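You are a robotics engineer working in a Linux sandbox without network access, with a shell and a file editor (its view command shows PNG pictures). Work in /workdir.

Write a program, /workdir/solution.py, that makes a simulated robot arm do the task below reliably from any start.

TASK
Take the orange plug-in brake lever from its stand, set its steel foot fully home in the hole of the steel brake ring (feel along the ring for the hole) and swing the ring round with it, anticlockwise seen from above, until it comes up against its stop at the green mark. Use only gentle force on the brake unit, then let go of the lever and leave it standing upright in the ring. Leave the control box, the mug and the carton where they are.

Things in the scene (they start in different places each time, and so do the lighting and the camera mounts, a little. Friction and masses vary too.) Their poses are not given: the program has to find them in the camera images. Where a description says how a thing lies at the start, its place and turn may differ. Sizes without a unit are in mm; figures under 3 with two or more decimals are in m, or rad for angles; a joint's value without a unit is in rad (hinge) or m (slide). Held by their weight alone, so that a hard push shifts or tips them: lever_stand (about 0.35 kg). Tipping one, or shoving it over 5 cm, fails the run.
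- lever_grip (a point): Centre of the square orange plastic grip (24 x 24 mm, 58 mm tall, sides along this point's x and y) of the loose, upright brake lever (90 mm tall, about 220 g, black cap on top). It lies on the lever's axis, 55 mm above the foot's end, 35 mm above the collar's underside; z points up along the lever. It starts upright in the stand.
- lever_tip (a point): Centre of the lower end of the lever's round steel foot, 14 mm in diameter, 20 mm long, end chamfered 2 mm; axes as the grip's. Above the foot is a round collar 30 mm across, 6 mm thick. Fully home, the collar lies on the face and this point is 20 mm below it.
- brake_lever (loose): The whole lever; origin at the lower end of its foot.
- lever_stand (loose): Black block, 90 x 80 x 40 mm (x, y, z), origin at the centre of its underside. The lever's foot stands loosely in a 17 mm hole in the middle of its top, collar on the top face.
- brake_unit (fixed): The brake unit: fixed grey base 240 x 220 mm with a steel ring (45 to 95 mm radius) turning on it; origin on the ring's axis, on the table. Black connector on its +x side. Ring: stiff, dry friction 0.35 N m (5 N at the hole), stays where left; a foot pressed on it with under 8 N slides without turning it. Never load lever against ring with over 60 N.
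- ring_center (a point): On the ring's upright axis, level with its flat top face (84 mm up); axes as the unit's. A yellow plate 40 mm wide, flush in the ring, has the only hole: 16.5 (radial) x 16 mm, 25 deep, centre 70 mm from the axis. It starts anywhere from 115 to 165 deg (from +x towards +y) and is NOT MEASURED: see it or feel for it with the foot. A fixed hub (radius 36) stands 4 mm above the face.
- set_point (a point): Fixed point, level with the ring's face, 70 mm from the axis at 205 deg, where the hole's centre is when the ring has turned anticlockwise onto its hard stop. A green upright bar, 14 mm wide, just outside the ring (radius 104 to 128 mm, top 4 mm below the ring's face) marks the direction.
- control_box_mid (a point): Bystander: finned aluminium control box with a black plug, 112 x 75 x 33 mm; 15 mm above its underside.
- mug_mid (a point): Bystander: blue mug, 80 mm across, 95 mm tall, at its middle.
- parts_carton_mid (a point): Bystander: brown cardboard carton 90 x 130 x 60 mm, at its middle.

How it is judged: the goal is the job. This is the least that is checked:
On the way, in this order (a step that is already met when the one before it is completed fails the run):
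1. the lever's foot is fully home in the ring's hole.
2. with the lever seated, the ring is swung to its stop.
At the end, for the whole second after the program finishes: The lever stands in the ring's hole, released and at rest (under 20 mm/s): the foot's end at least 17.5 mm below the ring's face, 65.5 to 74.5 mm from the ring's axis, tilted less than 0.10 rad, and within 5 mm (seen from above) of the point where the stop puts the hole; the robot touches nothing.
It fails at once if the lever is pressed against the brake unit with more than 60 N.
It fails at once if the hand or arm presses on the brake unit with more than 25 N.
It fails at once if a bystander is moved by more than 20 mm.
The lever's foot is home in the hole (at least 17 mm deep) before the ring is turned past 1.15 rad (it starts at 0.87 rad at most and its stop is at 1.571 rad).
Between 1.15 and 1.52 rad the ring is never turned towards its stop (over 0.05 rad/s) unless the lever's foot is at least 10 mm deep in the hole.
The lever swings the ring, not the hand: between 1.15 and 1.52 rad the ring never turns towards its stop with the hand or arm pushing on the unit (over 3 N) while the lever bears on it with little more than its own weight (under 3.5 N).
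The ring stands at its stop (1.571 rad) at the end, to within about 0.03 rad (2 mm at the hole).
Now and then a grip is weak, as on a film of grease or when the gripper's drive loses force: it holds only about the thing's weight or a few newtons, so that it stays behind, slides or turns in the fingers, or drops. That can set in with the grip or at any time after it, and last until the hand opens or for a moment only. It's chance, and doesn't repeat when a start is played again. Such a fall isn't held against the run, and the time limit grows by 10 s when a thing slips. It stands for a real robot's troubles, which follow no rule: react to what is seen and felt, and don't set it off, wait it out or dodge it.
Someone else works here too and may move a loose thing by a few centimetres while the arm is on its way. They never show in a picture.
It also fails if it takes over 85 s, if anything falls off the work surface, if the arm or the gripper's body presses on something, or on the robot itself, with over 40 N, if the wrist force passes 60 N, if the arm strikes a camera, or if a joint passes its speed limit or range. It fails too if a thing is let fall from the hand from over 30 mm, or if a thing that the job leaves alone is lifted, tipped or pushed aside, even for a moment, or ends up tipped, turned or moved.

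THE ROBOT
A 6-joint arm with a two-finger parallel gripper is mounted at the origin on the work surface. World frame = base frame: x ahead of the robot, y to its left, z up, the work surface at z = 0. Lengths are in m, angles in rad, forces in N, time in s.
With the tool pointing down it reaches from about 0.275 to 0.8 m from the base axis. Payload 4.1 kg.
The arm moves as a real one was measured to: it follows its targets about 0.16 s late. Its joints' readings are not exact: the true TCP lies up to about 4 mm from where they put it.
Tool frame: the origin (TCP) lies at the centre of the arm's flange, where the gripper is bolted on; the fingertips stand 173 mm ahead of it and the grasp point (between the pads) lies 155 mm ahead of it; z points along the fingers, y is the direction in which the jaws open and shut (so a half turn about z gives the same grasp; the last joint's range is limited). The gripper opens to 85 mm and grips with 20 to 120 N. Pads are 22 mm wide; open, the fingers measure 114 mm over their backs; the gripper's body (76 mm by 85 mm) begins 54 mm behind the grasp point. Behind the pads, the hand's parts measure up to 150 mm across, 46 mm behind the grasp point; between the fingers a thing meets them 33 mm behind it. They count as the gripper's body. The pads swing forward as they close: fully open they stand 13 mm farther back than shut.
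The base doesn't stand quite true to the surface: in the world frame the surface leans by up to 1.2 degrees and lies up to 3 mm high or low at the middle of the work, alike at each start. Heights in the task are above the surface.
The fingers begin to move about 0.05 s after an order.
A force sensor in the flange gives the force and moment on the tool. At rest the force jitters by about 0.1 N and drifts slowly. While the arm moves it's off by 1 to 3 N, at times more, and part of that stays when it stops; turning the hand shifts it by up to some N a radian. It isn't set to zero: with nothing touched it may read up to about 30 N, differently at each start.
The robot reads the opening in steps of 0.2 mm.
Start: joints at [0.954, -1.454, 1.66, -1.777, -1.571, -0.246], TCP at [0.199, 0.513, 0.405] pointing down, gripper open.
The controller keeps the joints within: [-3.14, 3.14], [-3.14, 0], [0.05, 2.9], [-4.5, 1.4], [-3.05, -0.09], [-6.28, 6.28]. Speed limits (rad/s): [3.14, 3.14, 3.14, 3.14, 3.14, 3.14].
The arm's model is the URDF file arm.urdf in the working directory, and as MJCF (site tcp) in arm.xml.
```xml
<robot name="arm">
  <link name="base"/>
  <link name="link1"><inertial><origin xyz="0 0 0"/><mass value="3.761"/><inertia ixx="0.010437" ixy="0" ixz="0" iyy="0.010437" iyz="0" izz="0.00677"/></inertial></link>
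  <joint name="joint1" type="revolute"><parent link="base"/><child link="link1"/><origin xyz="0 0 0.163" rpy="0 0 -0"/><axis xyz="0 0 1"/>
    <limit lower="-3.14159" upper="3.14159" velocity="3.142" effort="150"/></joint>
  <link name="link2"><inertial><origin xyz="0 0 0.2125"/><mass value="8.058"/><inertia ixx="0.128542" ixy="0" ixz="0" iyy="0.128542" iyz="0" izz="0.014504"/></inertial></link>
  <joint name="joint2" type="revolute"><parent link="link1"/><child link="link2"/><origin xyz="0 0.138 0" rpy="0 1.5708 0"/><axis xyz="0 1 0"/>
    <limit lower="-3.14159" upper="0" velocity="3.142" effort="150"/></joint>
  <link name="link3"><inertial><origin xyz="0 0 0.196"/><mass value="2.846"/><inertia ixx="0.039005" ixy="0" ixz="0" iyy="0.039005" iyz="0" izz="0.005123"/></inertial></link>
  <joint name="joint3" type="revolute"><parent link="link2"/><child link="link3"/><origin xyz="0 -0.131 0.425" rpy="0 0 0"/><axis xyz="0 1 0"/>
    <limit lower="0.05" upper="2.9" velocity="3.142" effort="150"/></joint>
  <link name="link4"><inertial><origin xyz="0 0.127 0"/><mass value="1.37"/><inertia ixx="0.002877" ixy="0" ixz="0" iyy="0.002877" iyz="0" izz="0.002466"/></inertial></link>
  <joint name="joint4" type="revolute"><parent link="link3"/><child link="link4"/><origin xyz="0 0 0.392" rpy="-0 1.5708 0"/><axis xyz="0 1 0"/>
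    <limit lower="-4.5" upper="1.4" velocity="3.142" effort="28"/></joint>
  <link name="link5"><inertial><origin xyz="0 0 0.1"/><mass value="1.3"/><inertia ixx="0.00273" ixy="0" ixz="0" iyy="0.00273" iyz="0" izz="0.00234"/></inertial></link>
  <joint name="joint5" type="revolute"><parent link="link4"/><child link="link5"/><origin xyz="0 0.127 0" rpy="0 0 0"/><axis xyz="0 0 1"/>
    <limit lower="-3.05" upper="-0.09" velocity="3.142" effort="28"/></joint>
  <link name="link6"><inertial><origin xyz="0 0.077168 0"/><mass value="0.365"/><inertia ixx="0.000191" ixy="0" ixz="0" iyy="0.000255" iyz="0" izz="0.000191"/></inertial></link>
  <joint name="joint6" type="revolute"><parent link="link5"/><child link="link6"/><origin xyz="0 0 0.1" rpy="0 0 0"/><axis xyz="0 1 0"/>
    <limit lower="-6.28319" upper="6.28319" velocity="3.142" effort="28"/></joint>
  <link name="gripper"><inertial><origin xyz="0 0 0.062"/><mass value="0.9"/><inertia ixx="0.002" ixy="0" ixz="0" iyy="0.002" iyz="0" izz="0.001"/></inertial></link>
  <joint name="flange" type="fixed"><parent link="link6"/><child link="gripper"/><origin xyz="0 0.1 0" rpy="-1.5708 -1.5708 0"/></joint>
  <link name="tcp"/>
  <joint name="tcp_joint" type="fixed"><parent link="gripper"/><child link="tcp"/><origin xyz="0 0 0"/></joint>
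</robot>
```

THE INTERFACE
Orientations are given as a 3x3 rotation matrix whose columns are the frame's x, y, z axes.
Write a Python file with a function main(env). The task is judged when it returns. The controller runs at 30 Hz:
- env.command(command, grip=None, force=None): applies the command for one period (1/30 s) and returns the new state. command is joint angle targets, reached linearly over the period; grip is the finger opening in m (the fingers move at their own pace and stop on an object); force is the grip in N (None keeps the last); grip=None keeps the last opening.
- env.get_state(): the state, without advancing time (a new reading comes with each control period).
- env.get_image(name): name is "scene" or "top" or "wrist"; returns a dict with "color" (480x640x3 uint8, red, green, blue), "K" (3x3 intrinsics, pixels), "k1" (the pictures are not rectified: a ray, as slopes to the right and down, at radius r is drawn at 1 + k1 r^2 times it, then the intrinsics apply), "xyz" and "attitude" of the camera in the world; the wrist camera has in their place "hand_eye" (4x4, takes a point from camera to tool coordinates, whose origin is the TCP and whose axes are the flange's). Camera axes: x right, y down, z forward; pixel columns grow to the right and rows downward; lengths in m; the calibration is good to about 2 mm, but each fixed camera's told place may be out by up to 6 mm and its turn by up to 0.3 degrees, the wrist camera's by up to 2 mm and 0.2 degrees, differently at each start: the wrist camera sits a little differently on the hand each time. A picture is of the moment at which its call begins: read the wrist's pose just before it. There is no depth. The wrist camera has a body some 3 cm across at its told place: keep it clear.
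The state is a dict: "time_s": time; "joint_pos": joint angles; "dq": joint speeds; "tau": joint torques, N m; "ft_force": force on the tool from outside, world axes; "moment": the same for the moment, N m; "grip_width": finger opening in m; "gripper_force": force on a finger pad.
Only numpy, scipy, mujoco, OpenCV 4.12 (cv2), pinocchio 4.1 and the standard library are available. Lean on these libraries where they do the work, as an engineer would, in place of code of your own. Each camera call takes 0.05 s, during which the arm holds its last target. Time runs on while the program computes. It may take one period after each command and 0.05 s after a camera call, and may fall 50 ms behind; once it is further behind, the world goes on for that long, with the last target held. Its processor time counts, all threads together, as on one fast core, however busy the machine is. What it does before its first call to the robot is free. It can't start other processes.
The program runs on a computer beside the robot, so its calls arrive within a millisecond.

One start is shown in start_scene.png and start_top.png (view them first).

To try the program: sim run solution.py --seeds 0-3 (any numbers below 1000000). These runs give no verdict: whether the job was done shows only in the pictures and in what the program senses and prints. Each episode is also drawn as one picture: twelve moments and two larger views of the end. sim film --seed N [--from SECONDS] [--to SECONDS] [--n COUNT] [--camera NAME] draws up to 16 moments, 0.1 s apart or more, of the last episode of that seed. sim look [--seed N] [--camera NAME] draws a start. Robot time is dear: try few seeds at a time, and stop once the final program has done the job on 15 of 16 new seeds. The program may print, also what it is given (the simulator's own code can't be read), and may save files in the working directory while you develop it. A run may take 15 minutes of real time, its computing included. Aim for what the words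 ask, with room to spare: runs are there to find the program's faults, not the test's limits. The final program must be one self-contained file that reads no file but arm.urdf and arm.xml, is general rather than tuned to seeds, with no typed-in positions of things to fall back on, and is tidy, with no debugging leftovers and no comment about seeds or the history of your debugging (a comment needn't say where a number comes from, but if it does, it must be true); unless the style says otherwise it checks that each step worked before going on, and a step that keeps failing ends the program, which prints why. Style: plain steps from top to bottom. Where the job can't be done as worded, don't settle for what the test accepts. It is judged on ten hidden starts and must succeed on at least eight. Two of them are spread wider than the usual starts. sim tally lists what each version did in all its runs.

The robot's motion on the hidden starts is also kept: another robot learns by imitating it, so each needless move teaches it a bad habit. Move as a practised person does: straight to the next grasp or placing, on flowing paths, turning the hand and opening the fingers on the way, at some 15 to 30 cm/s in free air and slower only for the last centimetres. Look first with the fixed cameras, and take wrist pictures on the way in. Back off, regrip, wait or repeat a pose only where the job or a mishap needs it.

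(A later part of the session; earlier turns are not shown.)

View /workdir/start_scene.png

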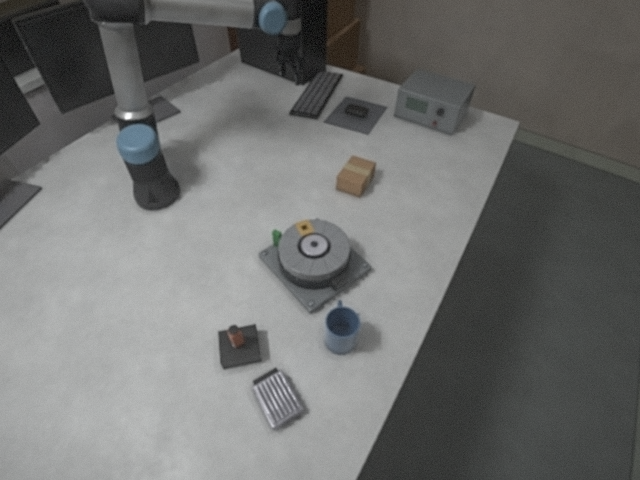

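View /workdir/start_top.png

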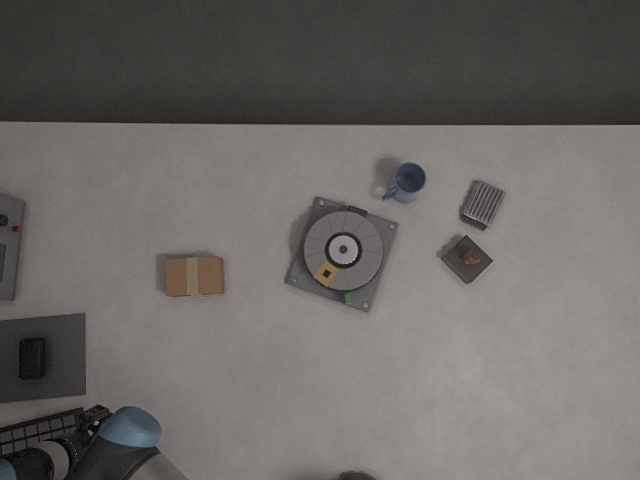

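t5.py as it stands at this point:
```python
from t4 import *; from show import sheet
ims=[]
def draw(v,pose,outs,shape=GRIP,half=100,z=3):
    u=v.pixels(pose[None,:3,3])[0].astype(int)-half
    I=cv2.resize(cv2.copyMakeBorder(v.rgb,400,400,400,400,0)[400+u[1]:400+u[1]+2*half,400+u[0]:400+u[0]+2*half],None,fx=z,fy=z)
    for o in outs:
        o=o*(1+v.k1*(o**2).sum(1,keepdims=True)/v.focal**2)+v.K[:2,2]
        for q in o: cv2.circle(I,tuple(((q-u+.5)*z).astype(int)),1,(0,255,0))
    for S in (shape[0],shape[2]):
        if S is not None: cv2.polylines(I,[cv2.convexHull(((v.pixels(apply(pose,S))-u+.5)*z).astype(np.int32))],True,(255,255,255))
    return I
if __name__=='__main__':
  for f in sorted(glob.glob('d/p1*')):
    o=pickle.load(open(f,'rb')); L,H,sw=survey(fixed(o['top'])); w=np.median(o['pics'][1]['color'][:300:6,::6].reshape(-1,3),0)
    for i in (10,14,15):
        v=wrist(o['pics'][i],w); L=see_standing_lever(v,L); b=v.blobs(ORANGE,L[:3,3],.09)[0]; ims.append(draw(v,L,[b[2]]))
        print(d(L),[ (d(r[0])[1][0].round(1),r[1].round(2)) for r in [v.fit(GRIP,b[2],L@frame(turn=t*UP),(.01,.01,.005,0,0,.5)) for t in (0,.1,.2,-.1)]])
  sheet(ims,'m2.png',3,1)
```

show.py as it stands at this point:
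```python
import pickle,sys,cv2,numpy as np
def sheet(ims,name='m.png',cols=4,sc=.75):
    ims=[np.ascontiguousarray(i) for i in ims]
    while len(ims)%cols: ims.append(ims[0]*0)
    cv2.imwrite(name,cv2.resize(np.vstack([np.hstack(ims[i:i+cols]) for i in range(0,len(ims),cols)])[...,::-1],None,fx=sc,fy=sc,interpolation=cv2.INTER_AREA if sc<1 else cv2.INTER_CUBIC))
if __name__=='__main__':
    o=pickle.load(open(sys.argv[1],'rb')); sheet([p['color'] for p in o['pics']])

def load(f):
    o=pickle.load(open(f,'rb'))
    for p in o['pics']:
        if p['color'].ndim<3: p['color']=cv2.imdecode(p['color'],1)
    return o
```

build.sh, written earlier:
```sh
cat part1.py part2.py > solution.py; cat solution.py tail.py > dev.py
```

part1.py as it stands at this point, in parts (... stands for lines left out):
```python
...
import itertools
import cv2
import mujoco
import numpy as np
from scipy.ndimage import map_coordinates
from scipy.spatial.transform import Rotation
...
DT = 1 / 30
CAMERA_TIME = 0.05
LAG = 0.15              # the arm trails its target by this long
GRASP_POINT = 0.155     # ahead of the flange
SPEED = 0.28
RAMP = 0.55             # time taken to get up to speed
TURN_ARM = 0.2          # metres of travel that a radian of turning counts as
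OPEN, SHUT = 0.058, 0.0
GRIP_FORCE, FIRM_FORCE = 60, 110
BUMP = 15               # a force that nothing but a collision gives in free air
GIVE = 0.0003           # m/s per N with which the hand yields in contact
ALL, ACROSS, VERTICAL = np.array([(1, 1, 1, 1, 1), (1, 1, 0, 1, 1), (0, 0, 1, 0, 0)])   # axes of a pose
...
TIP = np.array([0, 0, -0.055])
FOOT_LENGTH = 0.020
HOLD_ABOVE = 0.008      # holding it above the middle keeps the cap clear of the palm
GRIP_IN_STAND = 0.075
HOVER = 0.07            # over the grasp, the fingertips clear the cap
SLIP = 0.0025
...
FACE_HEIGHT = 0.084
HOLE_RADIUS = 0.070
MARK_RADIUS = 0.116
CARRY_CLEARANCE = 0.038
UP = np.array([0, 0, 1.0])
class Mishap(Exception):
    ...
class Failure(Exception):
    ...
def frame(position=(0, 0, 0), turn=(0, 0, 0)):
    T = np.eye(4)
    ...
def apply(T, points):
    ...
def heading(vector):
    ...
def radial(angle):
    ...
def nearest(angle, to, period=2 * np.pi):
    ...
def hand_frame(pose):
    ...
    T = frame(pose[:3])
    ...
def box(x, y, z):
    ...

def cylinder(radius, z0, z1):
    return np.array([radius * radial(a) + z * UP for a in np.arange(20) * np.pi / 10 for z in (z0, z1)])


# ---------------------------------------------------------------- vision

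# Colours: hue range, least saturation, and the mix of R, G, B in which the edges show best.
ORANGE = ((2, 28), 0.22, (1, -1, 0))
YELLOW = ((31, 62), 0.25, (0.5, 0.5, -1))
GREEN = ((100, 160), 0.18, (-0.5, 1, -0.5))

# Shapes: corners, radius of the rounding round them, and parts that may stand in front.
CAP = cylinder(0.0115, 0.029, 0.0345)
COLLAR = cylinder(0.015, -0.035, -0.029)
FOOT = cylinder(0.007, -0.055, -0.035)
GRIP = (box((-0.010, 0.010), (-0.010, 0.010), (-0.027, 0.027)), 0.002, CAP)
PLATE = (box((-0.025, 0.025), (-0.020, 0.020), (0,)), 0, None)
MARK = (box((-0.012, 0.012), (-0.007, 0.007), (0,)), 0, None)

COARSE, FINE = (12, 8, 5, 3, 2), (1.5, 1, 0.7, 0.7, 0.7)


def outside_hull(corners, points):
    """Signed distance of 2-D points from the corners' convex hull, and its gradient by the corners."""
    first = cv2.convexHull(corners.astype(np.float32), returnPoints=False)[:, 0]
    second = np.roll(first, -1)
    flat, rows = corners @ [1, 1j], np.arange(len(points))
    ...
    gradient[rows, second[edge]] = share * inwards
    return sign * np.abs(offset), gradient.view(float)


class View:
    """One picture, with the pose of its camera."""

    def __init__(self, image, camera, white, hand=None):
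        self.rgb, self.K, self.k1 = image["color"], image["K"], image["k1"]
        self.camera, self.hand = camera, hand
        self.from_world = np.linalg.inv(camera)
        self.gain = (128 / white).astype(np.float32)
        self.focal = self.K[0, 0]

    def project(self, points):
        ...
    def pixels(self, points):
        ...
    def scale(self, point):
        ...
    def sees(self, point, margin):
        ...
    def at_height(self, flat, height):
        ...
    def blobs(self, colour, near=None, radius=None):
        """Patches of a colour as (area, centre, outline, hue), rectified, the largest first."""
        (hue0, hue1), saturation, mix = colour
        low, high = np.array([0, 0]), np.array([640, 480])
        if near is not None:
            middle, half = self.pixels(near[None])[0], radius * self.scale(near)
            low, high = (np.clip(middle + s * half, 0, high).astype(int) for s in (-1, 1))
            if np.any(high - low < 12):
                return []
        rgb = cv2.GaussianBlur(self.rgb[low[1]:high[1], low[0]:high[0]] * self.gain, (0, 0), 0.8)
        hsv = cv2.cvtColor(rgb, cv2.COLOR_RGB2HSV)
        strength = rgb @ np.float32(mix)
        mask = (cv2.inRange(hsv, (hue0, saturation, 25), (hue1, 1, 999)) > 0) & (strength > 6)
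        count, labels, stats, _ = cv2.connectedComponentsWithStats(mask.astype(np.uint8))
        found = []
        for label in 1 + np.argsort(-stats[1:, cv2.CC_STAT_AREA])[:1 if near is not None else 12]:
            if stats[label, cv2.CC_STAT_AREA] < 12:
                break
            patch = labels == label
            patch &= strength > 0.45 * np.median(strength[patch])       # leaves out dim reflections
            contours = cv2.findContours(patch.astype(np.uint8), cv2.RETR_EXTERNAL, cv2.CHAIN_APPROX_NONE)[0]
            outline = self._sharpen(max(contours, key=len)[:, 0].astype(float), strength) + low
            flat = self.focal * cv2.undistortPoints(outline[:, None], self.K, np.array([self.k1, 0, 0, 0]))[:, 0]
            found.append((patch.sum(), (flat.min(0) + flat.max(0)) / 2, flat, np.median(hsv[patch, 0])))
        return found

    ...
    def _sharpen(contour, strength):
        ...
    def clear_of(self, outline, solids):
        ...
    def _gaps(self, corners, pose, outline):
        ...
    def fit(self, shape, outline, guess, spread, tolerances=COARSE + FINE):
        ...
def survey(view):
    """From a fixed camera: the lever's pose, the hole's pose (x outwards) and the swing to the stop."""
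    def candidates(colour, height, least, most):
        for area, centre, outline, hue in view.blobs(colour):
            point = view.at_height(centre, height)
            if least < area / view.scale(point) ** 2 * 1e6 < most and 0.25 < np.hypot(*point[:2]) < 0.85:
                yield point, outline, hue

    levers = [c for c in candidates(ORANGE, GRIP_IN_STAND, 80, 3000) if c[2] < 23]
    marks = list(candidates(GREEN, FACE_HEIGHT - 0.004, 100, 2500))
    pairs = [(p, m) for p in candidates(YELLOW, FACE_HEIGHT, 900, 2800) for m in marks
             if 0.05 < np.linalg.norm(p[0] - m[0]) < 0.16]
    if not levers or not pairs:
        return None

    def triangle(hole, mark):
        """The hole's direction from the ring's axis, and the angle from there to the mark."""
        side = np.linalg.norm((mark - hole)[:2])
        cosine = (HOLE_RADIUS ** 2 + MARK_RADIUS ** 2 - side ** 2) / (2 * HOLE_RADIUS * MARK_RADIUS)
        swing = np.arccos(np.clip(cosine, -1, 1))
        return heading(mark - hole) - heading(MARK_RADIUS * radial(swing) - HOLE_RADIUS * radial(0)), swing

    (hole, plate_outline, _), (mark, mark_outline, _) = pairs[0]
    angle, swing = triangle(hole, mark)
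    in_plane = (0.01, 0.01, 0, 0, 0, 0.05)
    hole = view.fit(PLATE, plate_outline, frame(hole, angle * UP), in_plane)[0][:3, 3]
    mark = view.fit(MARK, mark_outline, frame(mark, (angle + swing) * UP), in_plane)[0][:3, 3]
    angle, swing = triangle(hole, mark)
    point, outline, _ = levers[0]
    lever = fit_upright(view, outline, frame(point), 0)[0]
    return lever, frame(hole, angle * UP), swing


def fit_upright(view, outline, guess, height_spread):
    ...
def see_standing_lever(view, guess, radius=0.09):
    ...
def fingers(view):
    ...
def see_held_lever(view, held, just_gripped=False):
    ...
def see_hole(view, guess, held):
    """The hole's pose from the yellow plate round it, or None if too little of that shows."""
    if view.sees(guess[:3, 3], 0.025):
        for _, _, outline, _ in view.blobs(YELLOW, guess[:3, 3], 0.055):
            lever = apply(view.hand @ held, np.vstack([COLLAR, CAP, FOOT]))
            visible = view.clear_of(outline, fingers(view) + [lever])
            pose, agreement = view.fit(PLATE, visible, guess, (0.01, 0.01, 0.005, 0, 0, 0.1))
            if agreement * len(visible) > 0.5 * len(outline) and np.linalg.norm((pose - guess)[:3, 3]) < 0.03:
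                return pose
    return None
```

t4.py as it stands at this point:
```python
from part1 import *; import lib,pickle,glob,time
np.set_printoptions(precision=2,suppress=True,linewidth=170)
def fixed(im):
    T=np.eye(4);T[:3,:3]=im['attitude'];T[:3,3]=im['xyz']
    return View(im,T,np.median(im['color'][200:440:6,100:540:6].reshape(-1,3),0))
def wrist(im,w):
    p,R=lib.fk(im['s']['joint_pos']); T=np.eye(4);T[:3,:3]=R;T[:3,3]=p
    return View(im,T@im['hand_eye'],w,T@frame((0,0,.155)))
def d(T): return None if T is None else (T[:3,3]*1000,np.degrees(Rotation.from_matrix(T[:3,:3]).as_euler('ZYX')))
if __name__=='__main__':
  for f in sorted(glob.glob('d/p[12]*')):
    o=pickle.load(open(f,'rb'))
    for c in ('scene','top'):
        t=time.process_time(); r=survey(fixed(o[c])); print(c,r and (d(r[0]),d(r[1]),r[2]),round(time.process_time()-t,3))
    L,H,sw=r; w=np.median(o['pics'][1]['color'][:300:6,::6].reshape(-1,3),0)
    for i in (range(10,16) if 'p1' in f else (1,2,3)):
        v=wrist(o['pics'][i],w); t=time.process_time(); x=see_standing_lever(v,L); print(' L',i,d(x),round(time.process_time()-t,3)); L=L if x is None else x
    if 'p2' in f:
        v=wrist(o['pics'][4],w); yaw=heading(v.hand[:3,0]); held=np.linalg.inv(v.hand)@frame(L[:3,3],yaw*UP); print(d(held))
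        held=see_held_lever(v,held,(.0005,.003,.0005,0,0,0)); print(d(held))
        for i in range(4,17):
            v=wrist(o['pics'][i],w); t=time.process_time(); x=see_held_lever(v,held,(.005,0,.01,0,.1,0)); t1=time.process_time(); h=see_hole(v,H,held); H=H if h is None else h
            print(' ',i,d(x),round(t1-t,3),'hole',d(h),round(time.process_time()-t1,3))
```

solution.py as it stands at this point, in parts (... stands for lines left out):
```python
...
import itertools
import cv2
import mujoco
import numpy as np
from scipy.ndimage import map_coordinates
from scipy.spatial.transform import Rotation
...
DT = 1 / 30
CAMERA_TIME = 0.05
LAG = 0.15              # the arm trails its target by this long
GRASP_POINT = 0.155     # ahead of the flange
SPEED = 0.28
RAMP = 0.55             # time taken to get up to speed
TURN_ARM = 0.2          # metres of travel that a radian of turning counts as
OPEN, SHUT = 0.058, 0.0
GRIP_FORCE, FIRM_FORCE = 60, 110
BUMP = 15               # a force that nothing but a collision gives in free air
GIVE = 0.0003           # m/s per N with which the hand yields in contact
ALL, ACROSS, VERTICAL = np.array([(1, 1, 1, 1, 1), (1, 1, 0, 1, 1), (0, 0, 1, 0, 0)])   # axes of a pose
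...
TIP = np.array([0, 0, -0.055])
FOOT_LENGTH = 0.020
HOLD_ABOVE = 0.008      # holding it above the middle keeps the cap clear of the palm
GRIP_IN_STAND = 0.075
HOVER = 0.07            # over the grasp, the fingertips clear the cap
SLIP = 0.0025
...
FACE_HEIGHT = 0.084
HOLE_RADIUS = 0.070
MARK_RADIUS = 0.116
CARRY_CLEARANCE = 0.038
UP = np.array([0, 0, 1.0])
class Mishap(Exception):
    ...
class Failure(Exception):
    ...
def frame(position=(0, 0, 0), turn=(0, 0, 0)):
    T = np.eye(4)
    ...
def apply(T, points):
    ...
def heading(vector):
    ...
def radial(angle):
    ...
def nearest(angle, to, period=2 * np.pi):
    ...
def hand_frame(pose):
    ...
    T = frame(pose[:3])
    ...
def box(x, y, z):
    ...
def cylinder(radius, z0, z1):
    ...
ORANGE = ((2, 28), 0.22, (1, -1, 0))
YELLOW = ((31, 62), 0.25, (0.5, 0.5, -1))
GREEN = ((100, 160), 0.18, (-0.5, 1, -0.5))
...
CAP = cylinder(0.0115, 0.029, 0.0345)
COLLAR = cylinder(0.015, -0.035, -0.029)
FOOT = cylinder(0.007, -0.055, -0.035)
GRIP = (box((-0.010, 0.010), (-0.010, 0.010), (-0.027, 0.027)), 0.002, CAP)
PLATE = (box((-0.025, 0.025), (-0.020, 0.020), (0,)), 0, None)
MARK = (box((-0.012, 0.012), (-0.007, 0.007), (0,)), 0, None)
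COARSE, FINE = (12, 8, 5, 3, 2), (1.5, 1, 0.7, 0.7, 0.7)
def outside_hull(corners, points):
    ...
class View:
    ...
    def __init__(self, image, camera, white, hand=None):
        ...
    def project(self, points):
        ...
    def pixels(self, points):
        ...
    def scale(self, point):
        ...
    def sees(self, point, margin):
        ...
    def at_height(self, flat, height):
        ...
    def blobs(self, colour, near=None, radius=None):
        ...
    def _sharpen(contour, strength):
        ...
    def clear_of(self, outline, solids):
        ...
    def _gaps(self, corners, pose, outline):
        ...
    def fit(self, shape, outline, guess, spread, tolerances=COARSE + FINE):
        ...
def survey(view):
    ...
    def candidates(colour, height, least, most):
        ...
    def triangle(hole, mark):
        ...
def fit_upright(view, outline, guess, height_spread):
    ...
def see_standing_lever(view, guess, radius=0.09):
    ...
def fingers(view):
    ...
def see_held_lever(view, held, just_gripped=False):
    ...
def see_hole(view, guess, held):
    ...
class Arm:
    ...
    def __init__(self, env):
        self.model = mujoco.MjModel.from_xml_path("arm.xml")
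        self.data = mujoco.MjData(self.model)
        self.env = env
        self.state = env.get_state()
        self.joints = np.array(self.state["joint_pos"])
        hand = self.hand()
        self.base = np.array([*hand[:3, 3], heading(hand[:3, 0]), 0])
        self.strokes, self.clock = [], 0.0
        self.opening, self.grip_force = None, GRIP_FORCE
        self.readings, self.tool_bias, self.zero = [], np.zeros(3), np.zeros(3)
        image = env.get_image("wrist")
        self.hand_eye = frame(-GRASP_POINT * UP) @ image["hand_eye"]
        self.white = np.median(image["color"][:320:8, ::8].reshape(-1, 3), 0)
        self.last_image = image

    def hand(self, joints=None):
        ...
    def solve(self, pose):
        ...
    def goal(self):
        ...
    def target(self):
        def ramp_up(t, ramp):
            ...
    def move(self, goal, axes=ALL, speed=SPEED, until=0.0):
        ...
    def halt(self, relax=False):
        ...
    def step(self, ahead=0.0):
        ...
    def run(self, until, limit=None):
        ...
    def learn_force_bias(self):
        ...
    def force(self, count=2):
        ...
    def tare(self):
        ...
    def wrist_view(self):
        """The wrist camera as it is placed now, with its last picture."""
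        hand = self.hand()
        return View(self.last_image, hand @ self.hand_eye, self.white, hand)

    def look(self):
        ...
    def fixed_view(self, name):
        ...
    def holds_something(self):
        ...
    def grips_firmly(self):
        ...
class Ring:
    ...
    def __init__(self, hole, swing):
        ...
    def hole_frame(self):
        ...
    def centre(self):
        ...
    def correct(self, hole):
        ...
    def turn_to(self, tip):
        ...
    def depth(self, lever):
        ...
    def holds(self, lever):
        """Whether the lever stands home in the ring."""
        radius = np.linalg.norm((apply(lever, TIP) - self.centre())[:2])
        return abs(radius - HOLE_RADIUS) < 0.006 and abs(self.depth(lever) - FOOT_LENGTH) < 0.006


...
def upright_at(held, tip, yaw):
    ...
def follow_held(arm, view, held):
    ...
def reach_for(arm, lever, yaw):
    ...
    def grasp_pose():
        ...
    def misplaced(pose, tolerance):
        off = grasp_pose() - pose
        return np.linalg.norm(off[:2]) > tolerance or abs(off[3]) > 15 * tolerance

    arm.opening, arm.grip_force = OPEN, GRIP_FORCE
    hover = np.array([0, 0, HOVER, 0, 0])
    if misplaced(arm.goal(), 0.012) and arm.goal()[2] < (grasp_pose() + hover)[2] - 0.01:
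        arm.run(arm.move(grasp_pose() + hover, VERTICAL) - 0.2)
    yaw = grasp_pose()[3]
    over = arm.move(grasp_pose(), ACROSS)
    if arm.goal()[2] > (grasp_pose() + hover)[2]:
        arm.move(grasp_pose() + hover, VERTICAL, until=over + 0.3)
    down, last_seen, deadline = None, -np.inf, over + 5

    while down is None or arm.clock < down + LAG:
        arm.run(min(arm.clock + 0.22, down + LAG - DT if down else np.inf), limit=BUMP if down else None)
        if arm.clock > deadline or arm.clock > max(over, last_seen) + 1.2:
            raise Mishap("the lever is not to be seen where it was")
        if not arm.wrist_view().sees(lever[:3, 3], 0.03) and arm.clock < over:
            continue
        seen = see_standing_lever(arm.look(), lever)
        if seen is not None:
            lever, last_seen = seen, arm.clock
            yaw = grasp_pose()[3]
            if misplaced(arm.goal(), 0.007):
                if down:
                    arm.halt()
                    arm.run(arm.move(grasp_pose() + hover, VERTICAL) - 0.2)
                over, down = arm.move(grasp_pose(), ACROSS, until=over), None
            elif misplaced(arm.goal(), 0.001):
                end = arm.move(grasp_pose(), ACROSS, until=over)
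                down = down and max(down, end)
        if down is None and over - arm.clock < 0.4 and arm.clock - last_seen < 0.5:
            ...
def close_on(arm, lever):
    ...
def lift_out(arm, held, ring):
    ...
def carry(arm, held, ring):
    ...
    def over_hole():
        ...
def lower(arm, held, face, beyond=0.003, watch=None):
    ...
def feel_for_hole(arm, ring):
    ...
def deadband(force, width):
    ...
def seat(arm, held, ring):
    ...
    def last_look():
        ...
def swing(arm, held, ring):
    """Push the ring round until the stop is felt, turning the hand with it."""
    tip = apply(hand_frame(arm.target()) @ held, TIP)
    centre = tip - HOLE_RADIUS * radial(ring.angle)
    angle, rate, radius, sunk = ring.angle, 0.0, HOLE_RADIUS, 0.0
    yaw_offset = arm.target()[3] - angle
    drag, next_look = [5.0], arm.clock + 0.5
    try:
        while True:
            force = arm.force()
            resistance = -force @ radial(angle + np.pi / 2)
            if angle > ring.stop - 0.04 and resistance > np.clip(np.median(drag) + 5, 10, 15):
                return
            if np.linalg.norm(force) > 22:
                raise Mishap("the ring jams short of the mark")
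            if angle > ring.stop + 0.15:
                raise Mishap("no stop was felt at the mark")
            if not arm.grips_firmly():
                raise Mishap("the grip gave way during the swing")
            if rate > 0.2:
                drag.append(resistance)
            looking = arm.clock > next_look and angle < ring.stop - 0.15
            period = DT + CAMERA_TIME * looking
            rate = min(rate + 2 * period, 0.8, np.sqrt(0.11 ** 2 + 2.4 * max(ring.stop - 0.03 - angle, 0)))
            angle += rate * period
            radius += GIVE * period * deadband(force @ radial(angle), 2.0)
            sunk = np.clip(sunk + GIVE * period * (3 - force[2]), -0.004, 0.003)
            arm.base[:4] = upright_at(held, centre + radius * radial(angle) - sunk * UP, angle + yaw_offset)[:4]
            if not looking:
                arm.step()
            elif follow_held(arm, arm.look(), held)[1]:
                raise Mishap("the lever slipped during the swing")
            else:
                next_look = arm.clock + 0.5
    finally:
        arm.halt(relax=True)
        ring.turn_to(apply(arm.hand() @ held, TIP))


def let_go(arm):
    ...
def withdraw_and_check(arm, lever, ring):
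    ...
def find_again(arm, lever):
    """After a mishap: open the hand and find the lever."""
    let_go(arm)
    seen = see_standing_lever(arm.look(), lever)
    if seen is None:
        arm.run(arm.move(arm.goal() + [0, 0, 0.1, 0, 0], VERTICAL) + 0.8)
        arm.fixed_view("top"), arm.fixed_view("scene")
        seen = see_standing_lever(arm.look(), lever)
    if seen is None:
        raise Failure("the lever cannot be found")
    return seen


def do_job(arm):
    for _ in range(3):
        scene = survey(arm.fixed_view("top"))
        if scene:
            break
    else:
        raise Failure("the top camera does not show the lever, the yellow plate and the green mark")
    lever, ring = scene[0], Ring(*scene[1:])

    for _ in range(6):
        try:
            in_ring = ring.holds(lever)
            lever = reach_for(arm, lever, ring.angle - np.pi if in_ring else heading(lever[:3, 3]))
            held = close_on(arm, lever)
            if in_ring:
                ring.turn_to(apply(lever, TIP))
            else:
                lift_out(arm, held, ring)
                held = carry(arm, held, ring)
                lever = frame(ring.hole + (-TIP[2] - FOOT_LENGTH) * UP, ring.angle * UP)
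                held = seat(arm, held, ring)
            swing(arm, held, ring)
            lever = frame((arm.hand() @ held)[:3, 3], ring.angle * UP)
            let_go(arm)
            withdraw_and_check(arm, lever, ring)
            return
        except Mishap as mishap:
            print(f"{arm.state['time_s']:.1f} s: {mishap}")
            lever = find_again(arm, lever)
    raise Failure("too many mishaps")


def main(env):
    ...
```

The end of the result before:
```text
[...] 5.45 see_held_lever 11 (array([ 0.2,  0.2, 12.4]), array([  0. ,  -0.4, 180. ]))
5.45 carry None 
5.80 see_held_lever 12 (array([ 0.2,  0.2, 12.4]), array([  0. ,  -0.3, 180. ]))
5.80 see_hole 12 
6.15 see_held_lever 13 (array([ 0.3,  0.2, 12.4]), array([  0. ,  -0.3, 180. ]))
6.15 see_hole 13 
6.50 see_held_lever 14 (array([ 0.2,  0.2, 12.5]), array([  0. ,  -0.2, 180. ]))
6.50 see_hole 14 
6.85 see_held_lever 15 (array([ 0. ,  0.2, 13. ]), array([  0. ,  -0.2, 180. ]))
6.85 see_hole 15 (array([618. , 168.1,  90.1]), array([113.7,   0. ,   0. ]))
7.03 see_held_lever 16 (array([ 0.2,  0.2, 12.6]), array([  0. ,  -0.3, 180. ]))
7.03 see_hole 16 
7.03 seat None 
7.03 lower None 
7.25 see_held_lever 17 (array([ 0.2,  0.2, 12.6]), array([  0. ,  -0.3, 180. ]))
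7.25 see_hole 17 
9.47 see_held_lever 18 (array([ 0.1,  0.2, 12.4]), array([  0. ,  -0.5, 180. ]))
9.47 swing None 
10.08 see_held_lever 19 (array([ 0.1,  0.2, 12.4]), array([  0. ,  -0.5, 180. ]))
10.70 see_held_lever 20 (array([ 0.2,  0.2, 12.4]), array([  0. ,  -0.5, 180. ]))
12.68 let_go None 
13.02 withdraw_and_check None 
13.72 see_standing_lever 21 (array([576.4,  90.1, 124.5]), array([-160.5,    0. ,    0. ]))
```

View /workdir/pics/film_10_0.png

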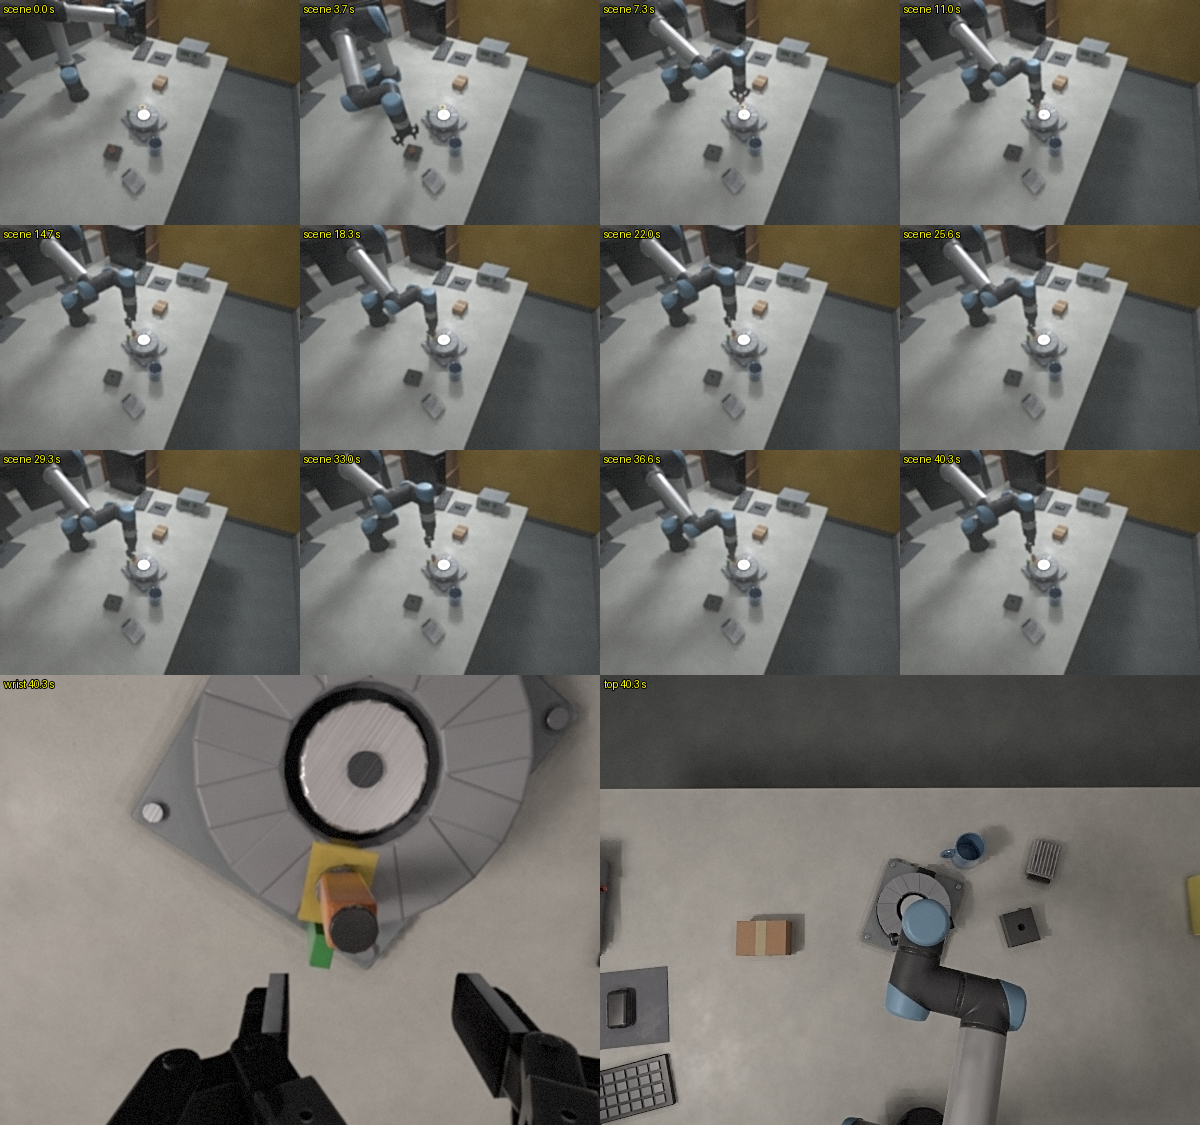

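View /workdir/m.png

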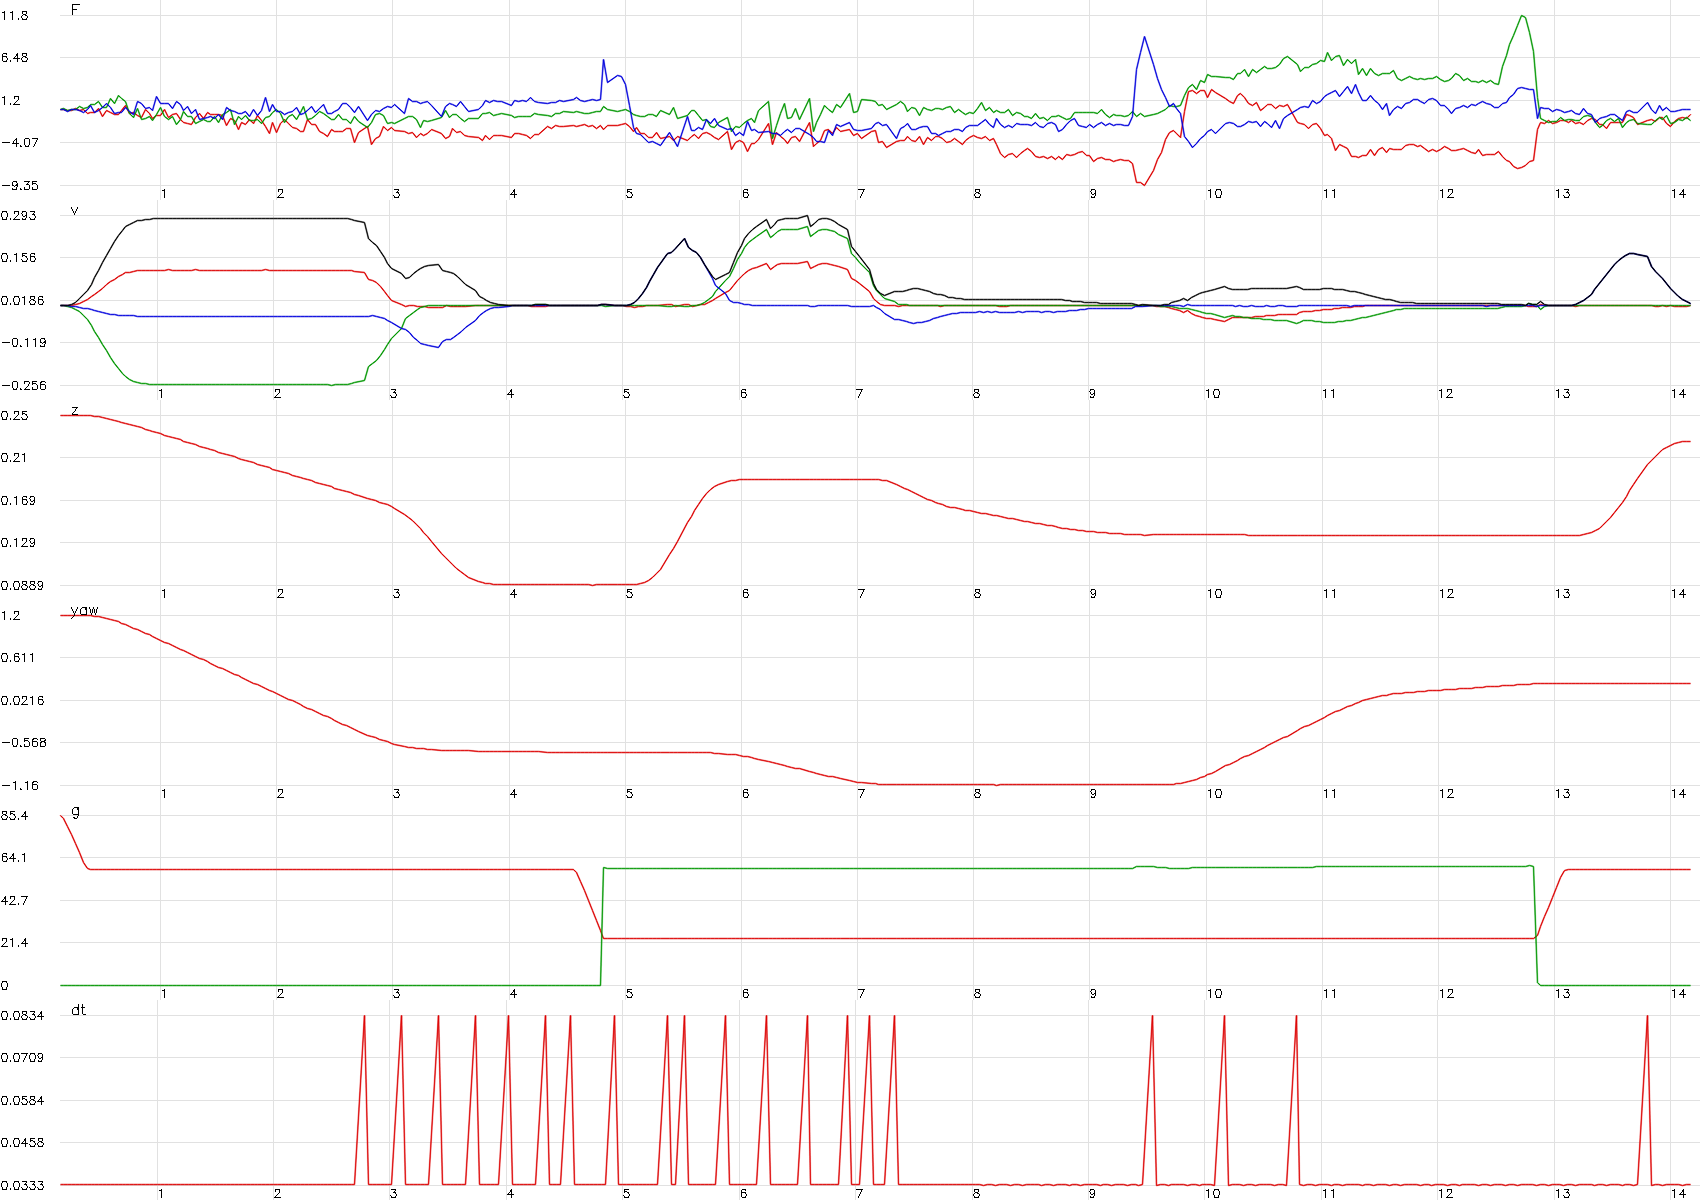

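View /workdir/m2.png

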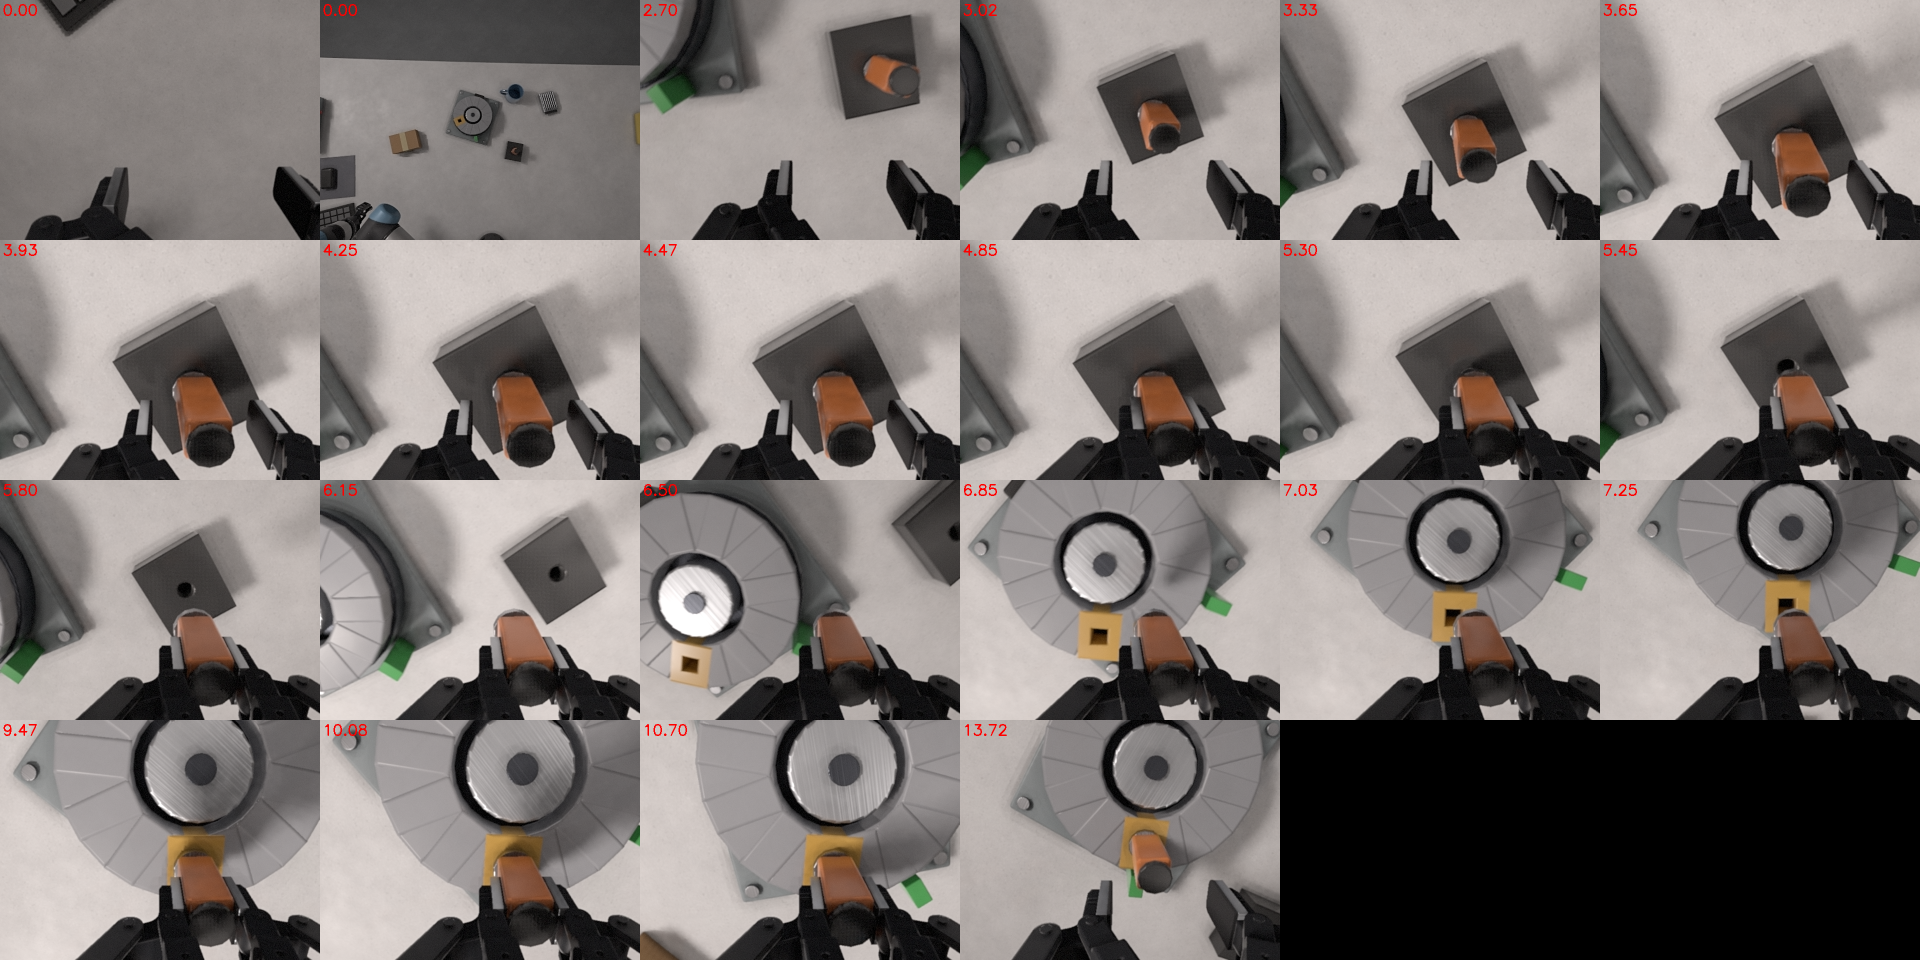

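```bash
cd /workdir; cat > t7.py <<'E'
from t5 import *; from show import load; import sys
ims=[]
for f in sorted(glob.glob('d/r_2099*')+glob.glob('d/r_2101*')):
    o=load(f); P=o['pics']; w=np.median(P[0]['color'][:320:8,::8].reshape(-1,3),0); T=fixed(P[1]); L,H,sw=survey(T)
    print(f,w,[(a,round(h)) for a,c,_,h in T.blobs(YELLOW,H[:3,3],.05)+T.blobs(ORANGE,L[:3,3],.05)])
    held=[e[2] for e in o['ev'] if e[1]=='see_held_lever'][0]
    for t,n,r,i in o['ev']:
        if n=='see_hole':
            v=wrist(P[i],w)
            if not v.sees(H[:3,3],.025): continue
            for a,c,out,h in v.blobs(YELLOW,H[:3,3],.055):
                vis=v.clear_of(out,fingers(v)+[apply(v.hand@held,np.vstack([COLLAR,CAP,FOOT]))])
                pose,ag=v.fit(PLATE,vis,H,(.01,.01,.005,0,0,.1)); print(i,r is not None,round(h),len(out),len(vis),round(ag,2),d(pose)); ims.append(draw(v,pose,[vis],PLATE,80,2))
sheet(ims,'m2.png',6,1)
E
python3 t7.py
```

View /workdir/m2.png

```text
d/r_20993035.pkl [122. 116. 110.] [(np.int64(332), 37), (np.int64(182), 16)]
13 True 39 105 105 0.71 (array([528.05, 184.98,  93.3 ]), array([162.2,   0. ,   0. ]))
14 True 39 120 120 0.84 (array([526.53, 186.58,  91.98]), array([162.16,   0.  ,   0.  ]))
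15 True 39 117 84 0.81 (array([525.52, 187.05,  90.91]), array([162.14,   0.  ,   0.  ]))
16 False 39 103 80 0.62 (array([525.36, 187.12,  90.54]), array([162.03,   0.  ,   0.  ]))
d/r_20994612.pkl [133. 126. 124.] [(np.int64(352), 47), (np.int64(180), 17)]
15 True 48 101 101 0.72 (array([536.64, 200.54,  91.63]), array([-179.3,    0. ,    0. ]))
16 True 48 118 85 0.84 (array([535.69, 200.85,  90.64]), array([-179.73,    0.  ,    0.  ]))
17 True 49 121 84 0.86 (array([535.57, 200.93,  90.59]), array([-179.85,    0.  ,    0.  ]))
d/r_21019432.pkl [136. 130. 127.] [(np.int64(337), 38), (np.int64(152), 18)]
14 False 36 103 103 0.47 (array([618.09, 175.57,  80.84]), array([114.1,   0. ,   0. ]))
15 True 38 116 89 0.83 (array([618.01, 168.13,  90.07]), array([113.72,   0.  ,   0.  ]))
16 False 39 128 84 0.61 (array([617.17, 168.5 ,  88.21]), array([113.54,   0.  ,   0.  ]))
17 False 39 102 80 0.64 (array([616.89, 167.94,  88.73]), array([113.53,   0.  ,   0.  ]))
```

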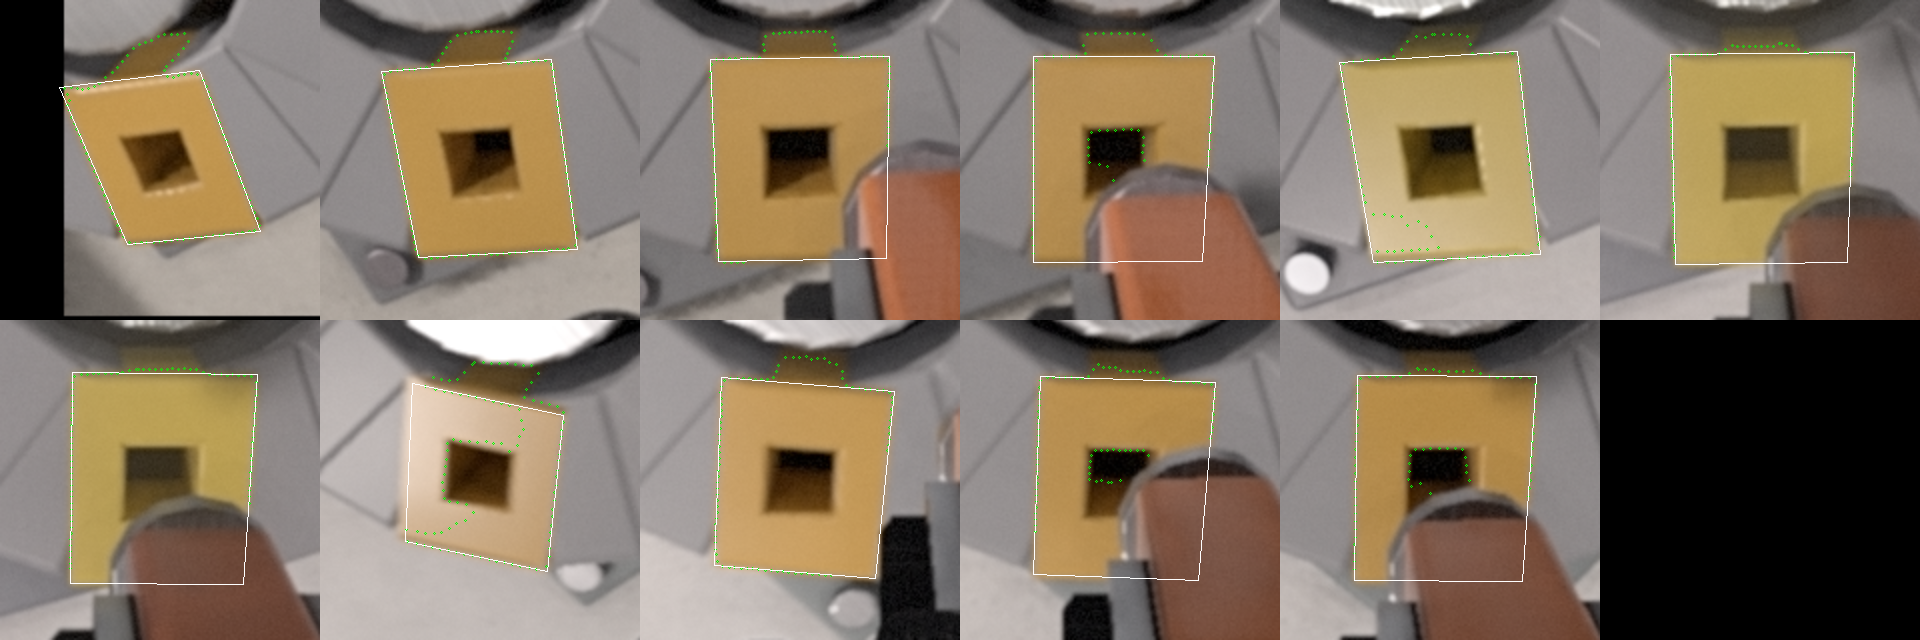

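```bash
cd /workdir; python3 - <<'E'
def sub(s,a,b):
    assert s.count(a)==1,(s.count(a),a); return s.replace(a,b)
s=open('part1.py').read()
s=sub(s,"""# Colours: hue range, least saturation, and the mix of R, G, B in which the edges show best.
ORANGE = ((2, 28), 0.22, (1, -1, 0))
YELLOW = ((31, 62), 0.25, (0.5, 0.5, -1))""","""# Colours: hue range, least saturation, and the mix of R, G, B in which the edges show best.
# None stands for the hue that parts orange from yellow, which depends on the light.
ORANGE = ((2, None), 0.2, (1, -1, 0))
YELLOW = ((None, 62), 0.19, (0.5, 0.5, -1))""")
s=sub(s,"def __init__(self, image, camera, white, hand=None):","def __init__(self, image, camera, white, parting_hue=29.0, hand=None):")
s=sub(s,"self.camera, self.hand = camera, hand","self.camera, self.parting_hue, self.hand = camera, parting_hue, hand")
s=sub(s,"        (hue0, hue1), saturation, mix = colour\n","        hues, saturation, mix = colour\n        hue0, hue1 = (hue or self.parting_hue for hue in hues)\n")
s=sub(s,"the hole's pose (x outwards) and the swing to the stop.","the hole's (x outwards), the swing to the stop, the plate's hue.")
s=sub(s,"(hole, plate_outline, _), (mark","(hole, plate_outline, plate_hue), (mark")
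s=sub(s,"angle * UP), swing\n","angle * UP), swing, float(plate_hue)\n")
s=sub(s,"candidates(YELLOW, FACE_HEIGHT, 900, 2800) for m in marks\n             if 0.05","candidates(YELLOW, FACE_HEIGHT, 900, 2800) for m in marks\n             if p[2] > 33 and 0.05")
s=sub(s,"""            pose, agreement = view.fit(PLATE, visible, guess, (0.01, 0.01, 0.005, 0, 0, 0.1))
            if agreement * len(visible) > 0.5 * len(outline) and np.linalg.norm((pose - guess)[:3, 3]) < 0.03:
""","""            spread = (0.01, 0.01, 0.003, 0, 0, 0.1)
            pose, _ = view.fit(PLATE, visible, guess, spread)
            visible = view.clear_of(visible, [apply(pose, HOLE_AND_INNER_SIDE)])
            pose, agreement = view.fit(PLATE, visible, pose, spread, FINE)
            if agreement > 0.75 and len(visible) > 30 and np.linalg.norm((pose - guess)[:3, 3]) < 0.03:
""")
s=sub(s,"\nCOARSE, FINE","HOLE_AND_INNER_SIDE = box((-0.04, 0.011), (-0.011, 0.011), (0,))    # give the plate false edges\n\nCOARSE, FINE")
open('part1.py','w').write(s)
s=open('part2.py').read()
s=sub(s,"self.white, hand)","self.white, self.parting_hue, hand)")
s=sub(s,"        self.last_image = image\n","        self.last_image, self.parting_hue = image, 29.0\n")
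s=sub(s,"lever, ring = scene[0], Ring(*scene[1:])","lever, hole, swing_angle, plate_hue = scene\n    ring, arm.parting_hue = Ring(hole, swing_angle), plate_hue - 7")
s=sub(s,"""            elif misplaced(arm.goal(), 0.001):
                end = arm.move(grasp_pose(), ACROSS, until=over)
                down = down and max(down, end)
""","""            elif down is None:
                arm.move(grasp_pose(), ACROSS, until=over)
            elif down - arm.clock > 0.25:
                arm.move(grasp_pose(), until=down)
            elif misplaced(arm.goal(), 0.0025):
                down = arm.move(grasp_pose())
""")
s=sub(s,"ring.stop - 0.03 - angle","ring.stop - 0.015 - angle")
s=sub(s,"< 0.006 and abs(self.depth(lever) - FOOT_LENGTH) < 0.006","< 0.008 and abs(self.depth(lever) - FOOT_LENGTH) < 0.009")
s=sub(s,"""        arm.fixed_view("top"), arm.fixed_view("scene")""","""        arm.fixed_view("top"), arm.fixed_view("scene")""")
open('part2.py','w').write(s)
s=open('t4.py').read().replace("def wrist(im,w):","def wrist(im,w,ph=30.):").replace("w,T@frame","w,ph,T@frame").replace("100:540","100:400"); open('t4.py','w').write(s)
E
sed -i 's/L,H,sw=survey/L,H,sw,ph=survey/' t7.py; sh build.sh; sim run dev.py --seeds 0,4,5,6,7,8
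```

```text
seed 0: ran (15.17 s)
  peaks (forces smoothed over 0.04 s; joint_speed as a share of its limit): {'wrist_N': 13.05, 'joint_speed': 0.35}
  printed:
    the lever stands 19.4 mm deep, +0.044 rad from the mark
    done
    d/r_21213679.pkl reach@0.0 close@4.7 lift_@5.0 carry@5.7 seat@7.3 lower@7.3 swing@9.7 let_g@12.4 withd@12.7 miss: [] holes 2
seed 4: ran (15.57 s)
  peaks (forces smoothed over 0.04 s; joint_speed as a share of its limit): {'wrist_N': 13.39, 'joint_speed': 0.35}
  printed:
    the lever slipped in the fingers: gripping harder
    the lever stands 20.8 mm deep, +0.006 rad from the mark
    done
    d/r_21219323.pkl reach@0.0 close@4.8 lift_@5.1 carry@5.7 seat@7.8 lower@7.8 swing@10.2 let_g@12.8 withd@13.1 miss: [] holes 3
seed 5: ran (15.75 s)
  peaks (forces smoothed over 0.04 s; joint_speed as a share of its limit): {'wrist_N': 14.89, 'joint_speed': 0.34}
  printed:
    the lever stands 21.4 mm deep, +0.017 rad from the mark
    done
    d/r_21218770.pkl reach@0.0 close@4.9 lift_@5.3 carry@5.9 seat@8.0 lower@8.0 swing@10.5 let_g@13.0 withd@13.3 miss: [] holes 2
seed 6: ran (14.98 s)
  peaks (forces smoothed over 0.04 s; joint_speed as a share of its limit): {'wrist_N': 13.59, 'joint_speed': 0.36}
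  printed:
    the lever stands 20.6 mm deep, +0.019 rad from the mark
    done
    d/r_21215344.pkl reach@0.0 close@4.4 lift_@4.8 carry@5.4 seat@7.3 lower@7.3 swing@9.8 let_g@12.2 withd@12.5 miss: [] holes 4
seed 7: ran (17.73 s)
  peaks (forces smoothed over 0.04 s; joint_speed as a share of its limit): {'wrist_N': 16.73, 'joint_speed': 0.48}
  printed:
    5.5 s: the lever slipped as it was lifted
    the lever stands 23.5 mm deep, +0.036 rad from the mark
    done
    d/r_21306655.pkl reach@0.0 close@4.4 lift_@4.8 lower@5.5 find_@5.5 let_g@5.5 reach@5.9 close@6.9 lift_@7.3 carry@7.9 seat@9.6 lower@9.6 swing@11.8 let_g@14.9 withd@15.3 miss: [] holes 2
seed 8: ran (19.22 s)
  peaks (forces smoothed over 0.04 s; joint_speed as a share of its limit): {'wrist_N': 16.14, 'joint_speed': 0.35}
  printed:
    5.8 s: the lever slipped as it was lifted
    the lever stands 20.2 mm deep, +0.010 rad from the mark
    done
    d/r_21336252.pkl reach@0.0 close@4.7 lift_@5.0 lower@5.8 find_@5.8 let_g@5.8 reach@6.2 close@7.1 lift_@7.5 carry@8.1 seat@10.7 lower@10.7 swing@13.3 let_g@16.4 withd@16.8 miss: [] holes 3
seed 0 drawn, picture: /workdir/pics/film_16_0.png
seed 4 drawn, picture: /workdir/pics/film_16_4.png
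seed 5 drawn, picture: /workdir/pics/film_16_5.png
seed 6 drawn, picture: /workdir/pics/film_16_6.png
seed 7 drawn, picture: /workdir/pics/film_16_7.png
seed 8 drawn, picture: /workdir/pics/film_16_8.png
6 run
```

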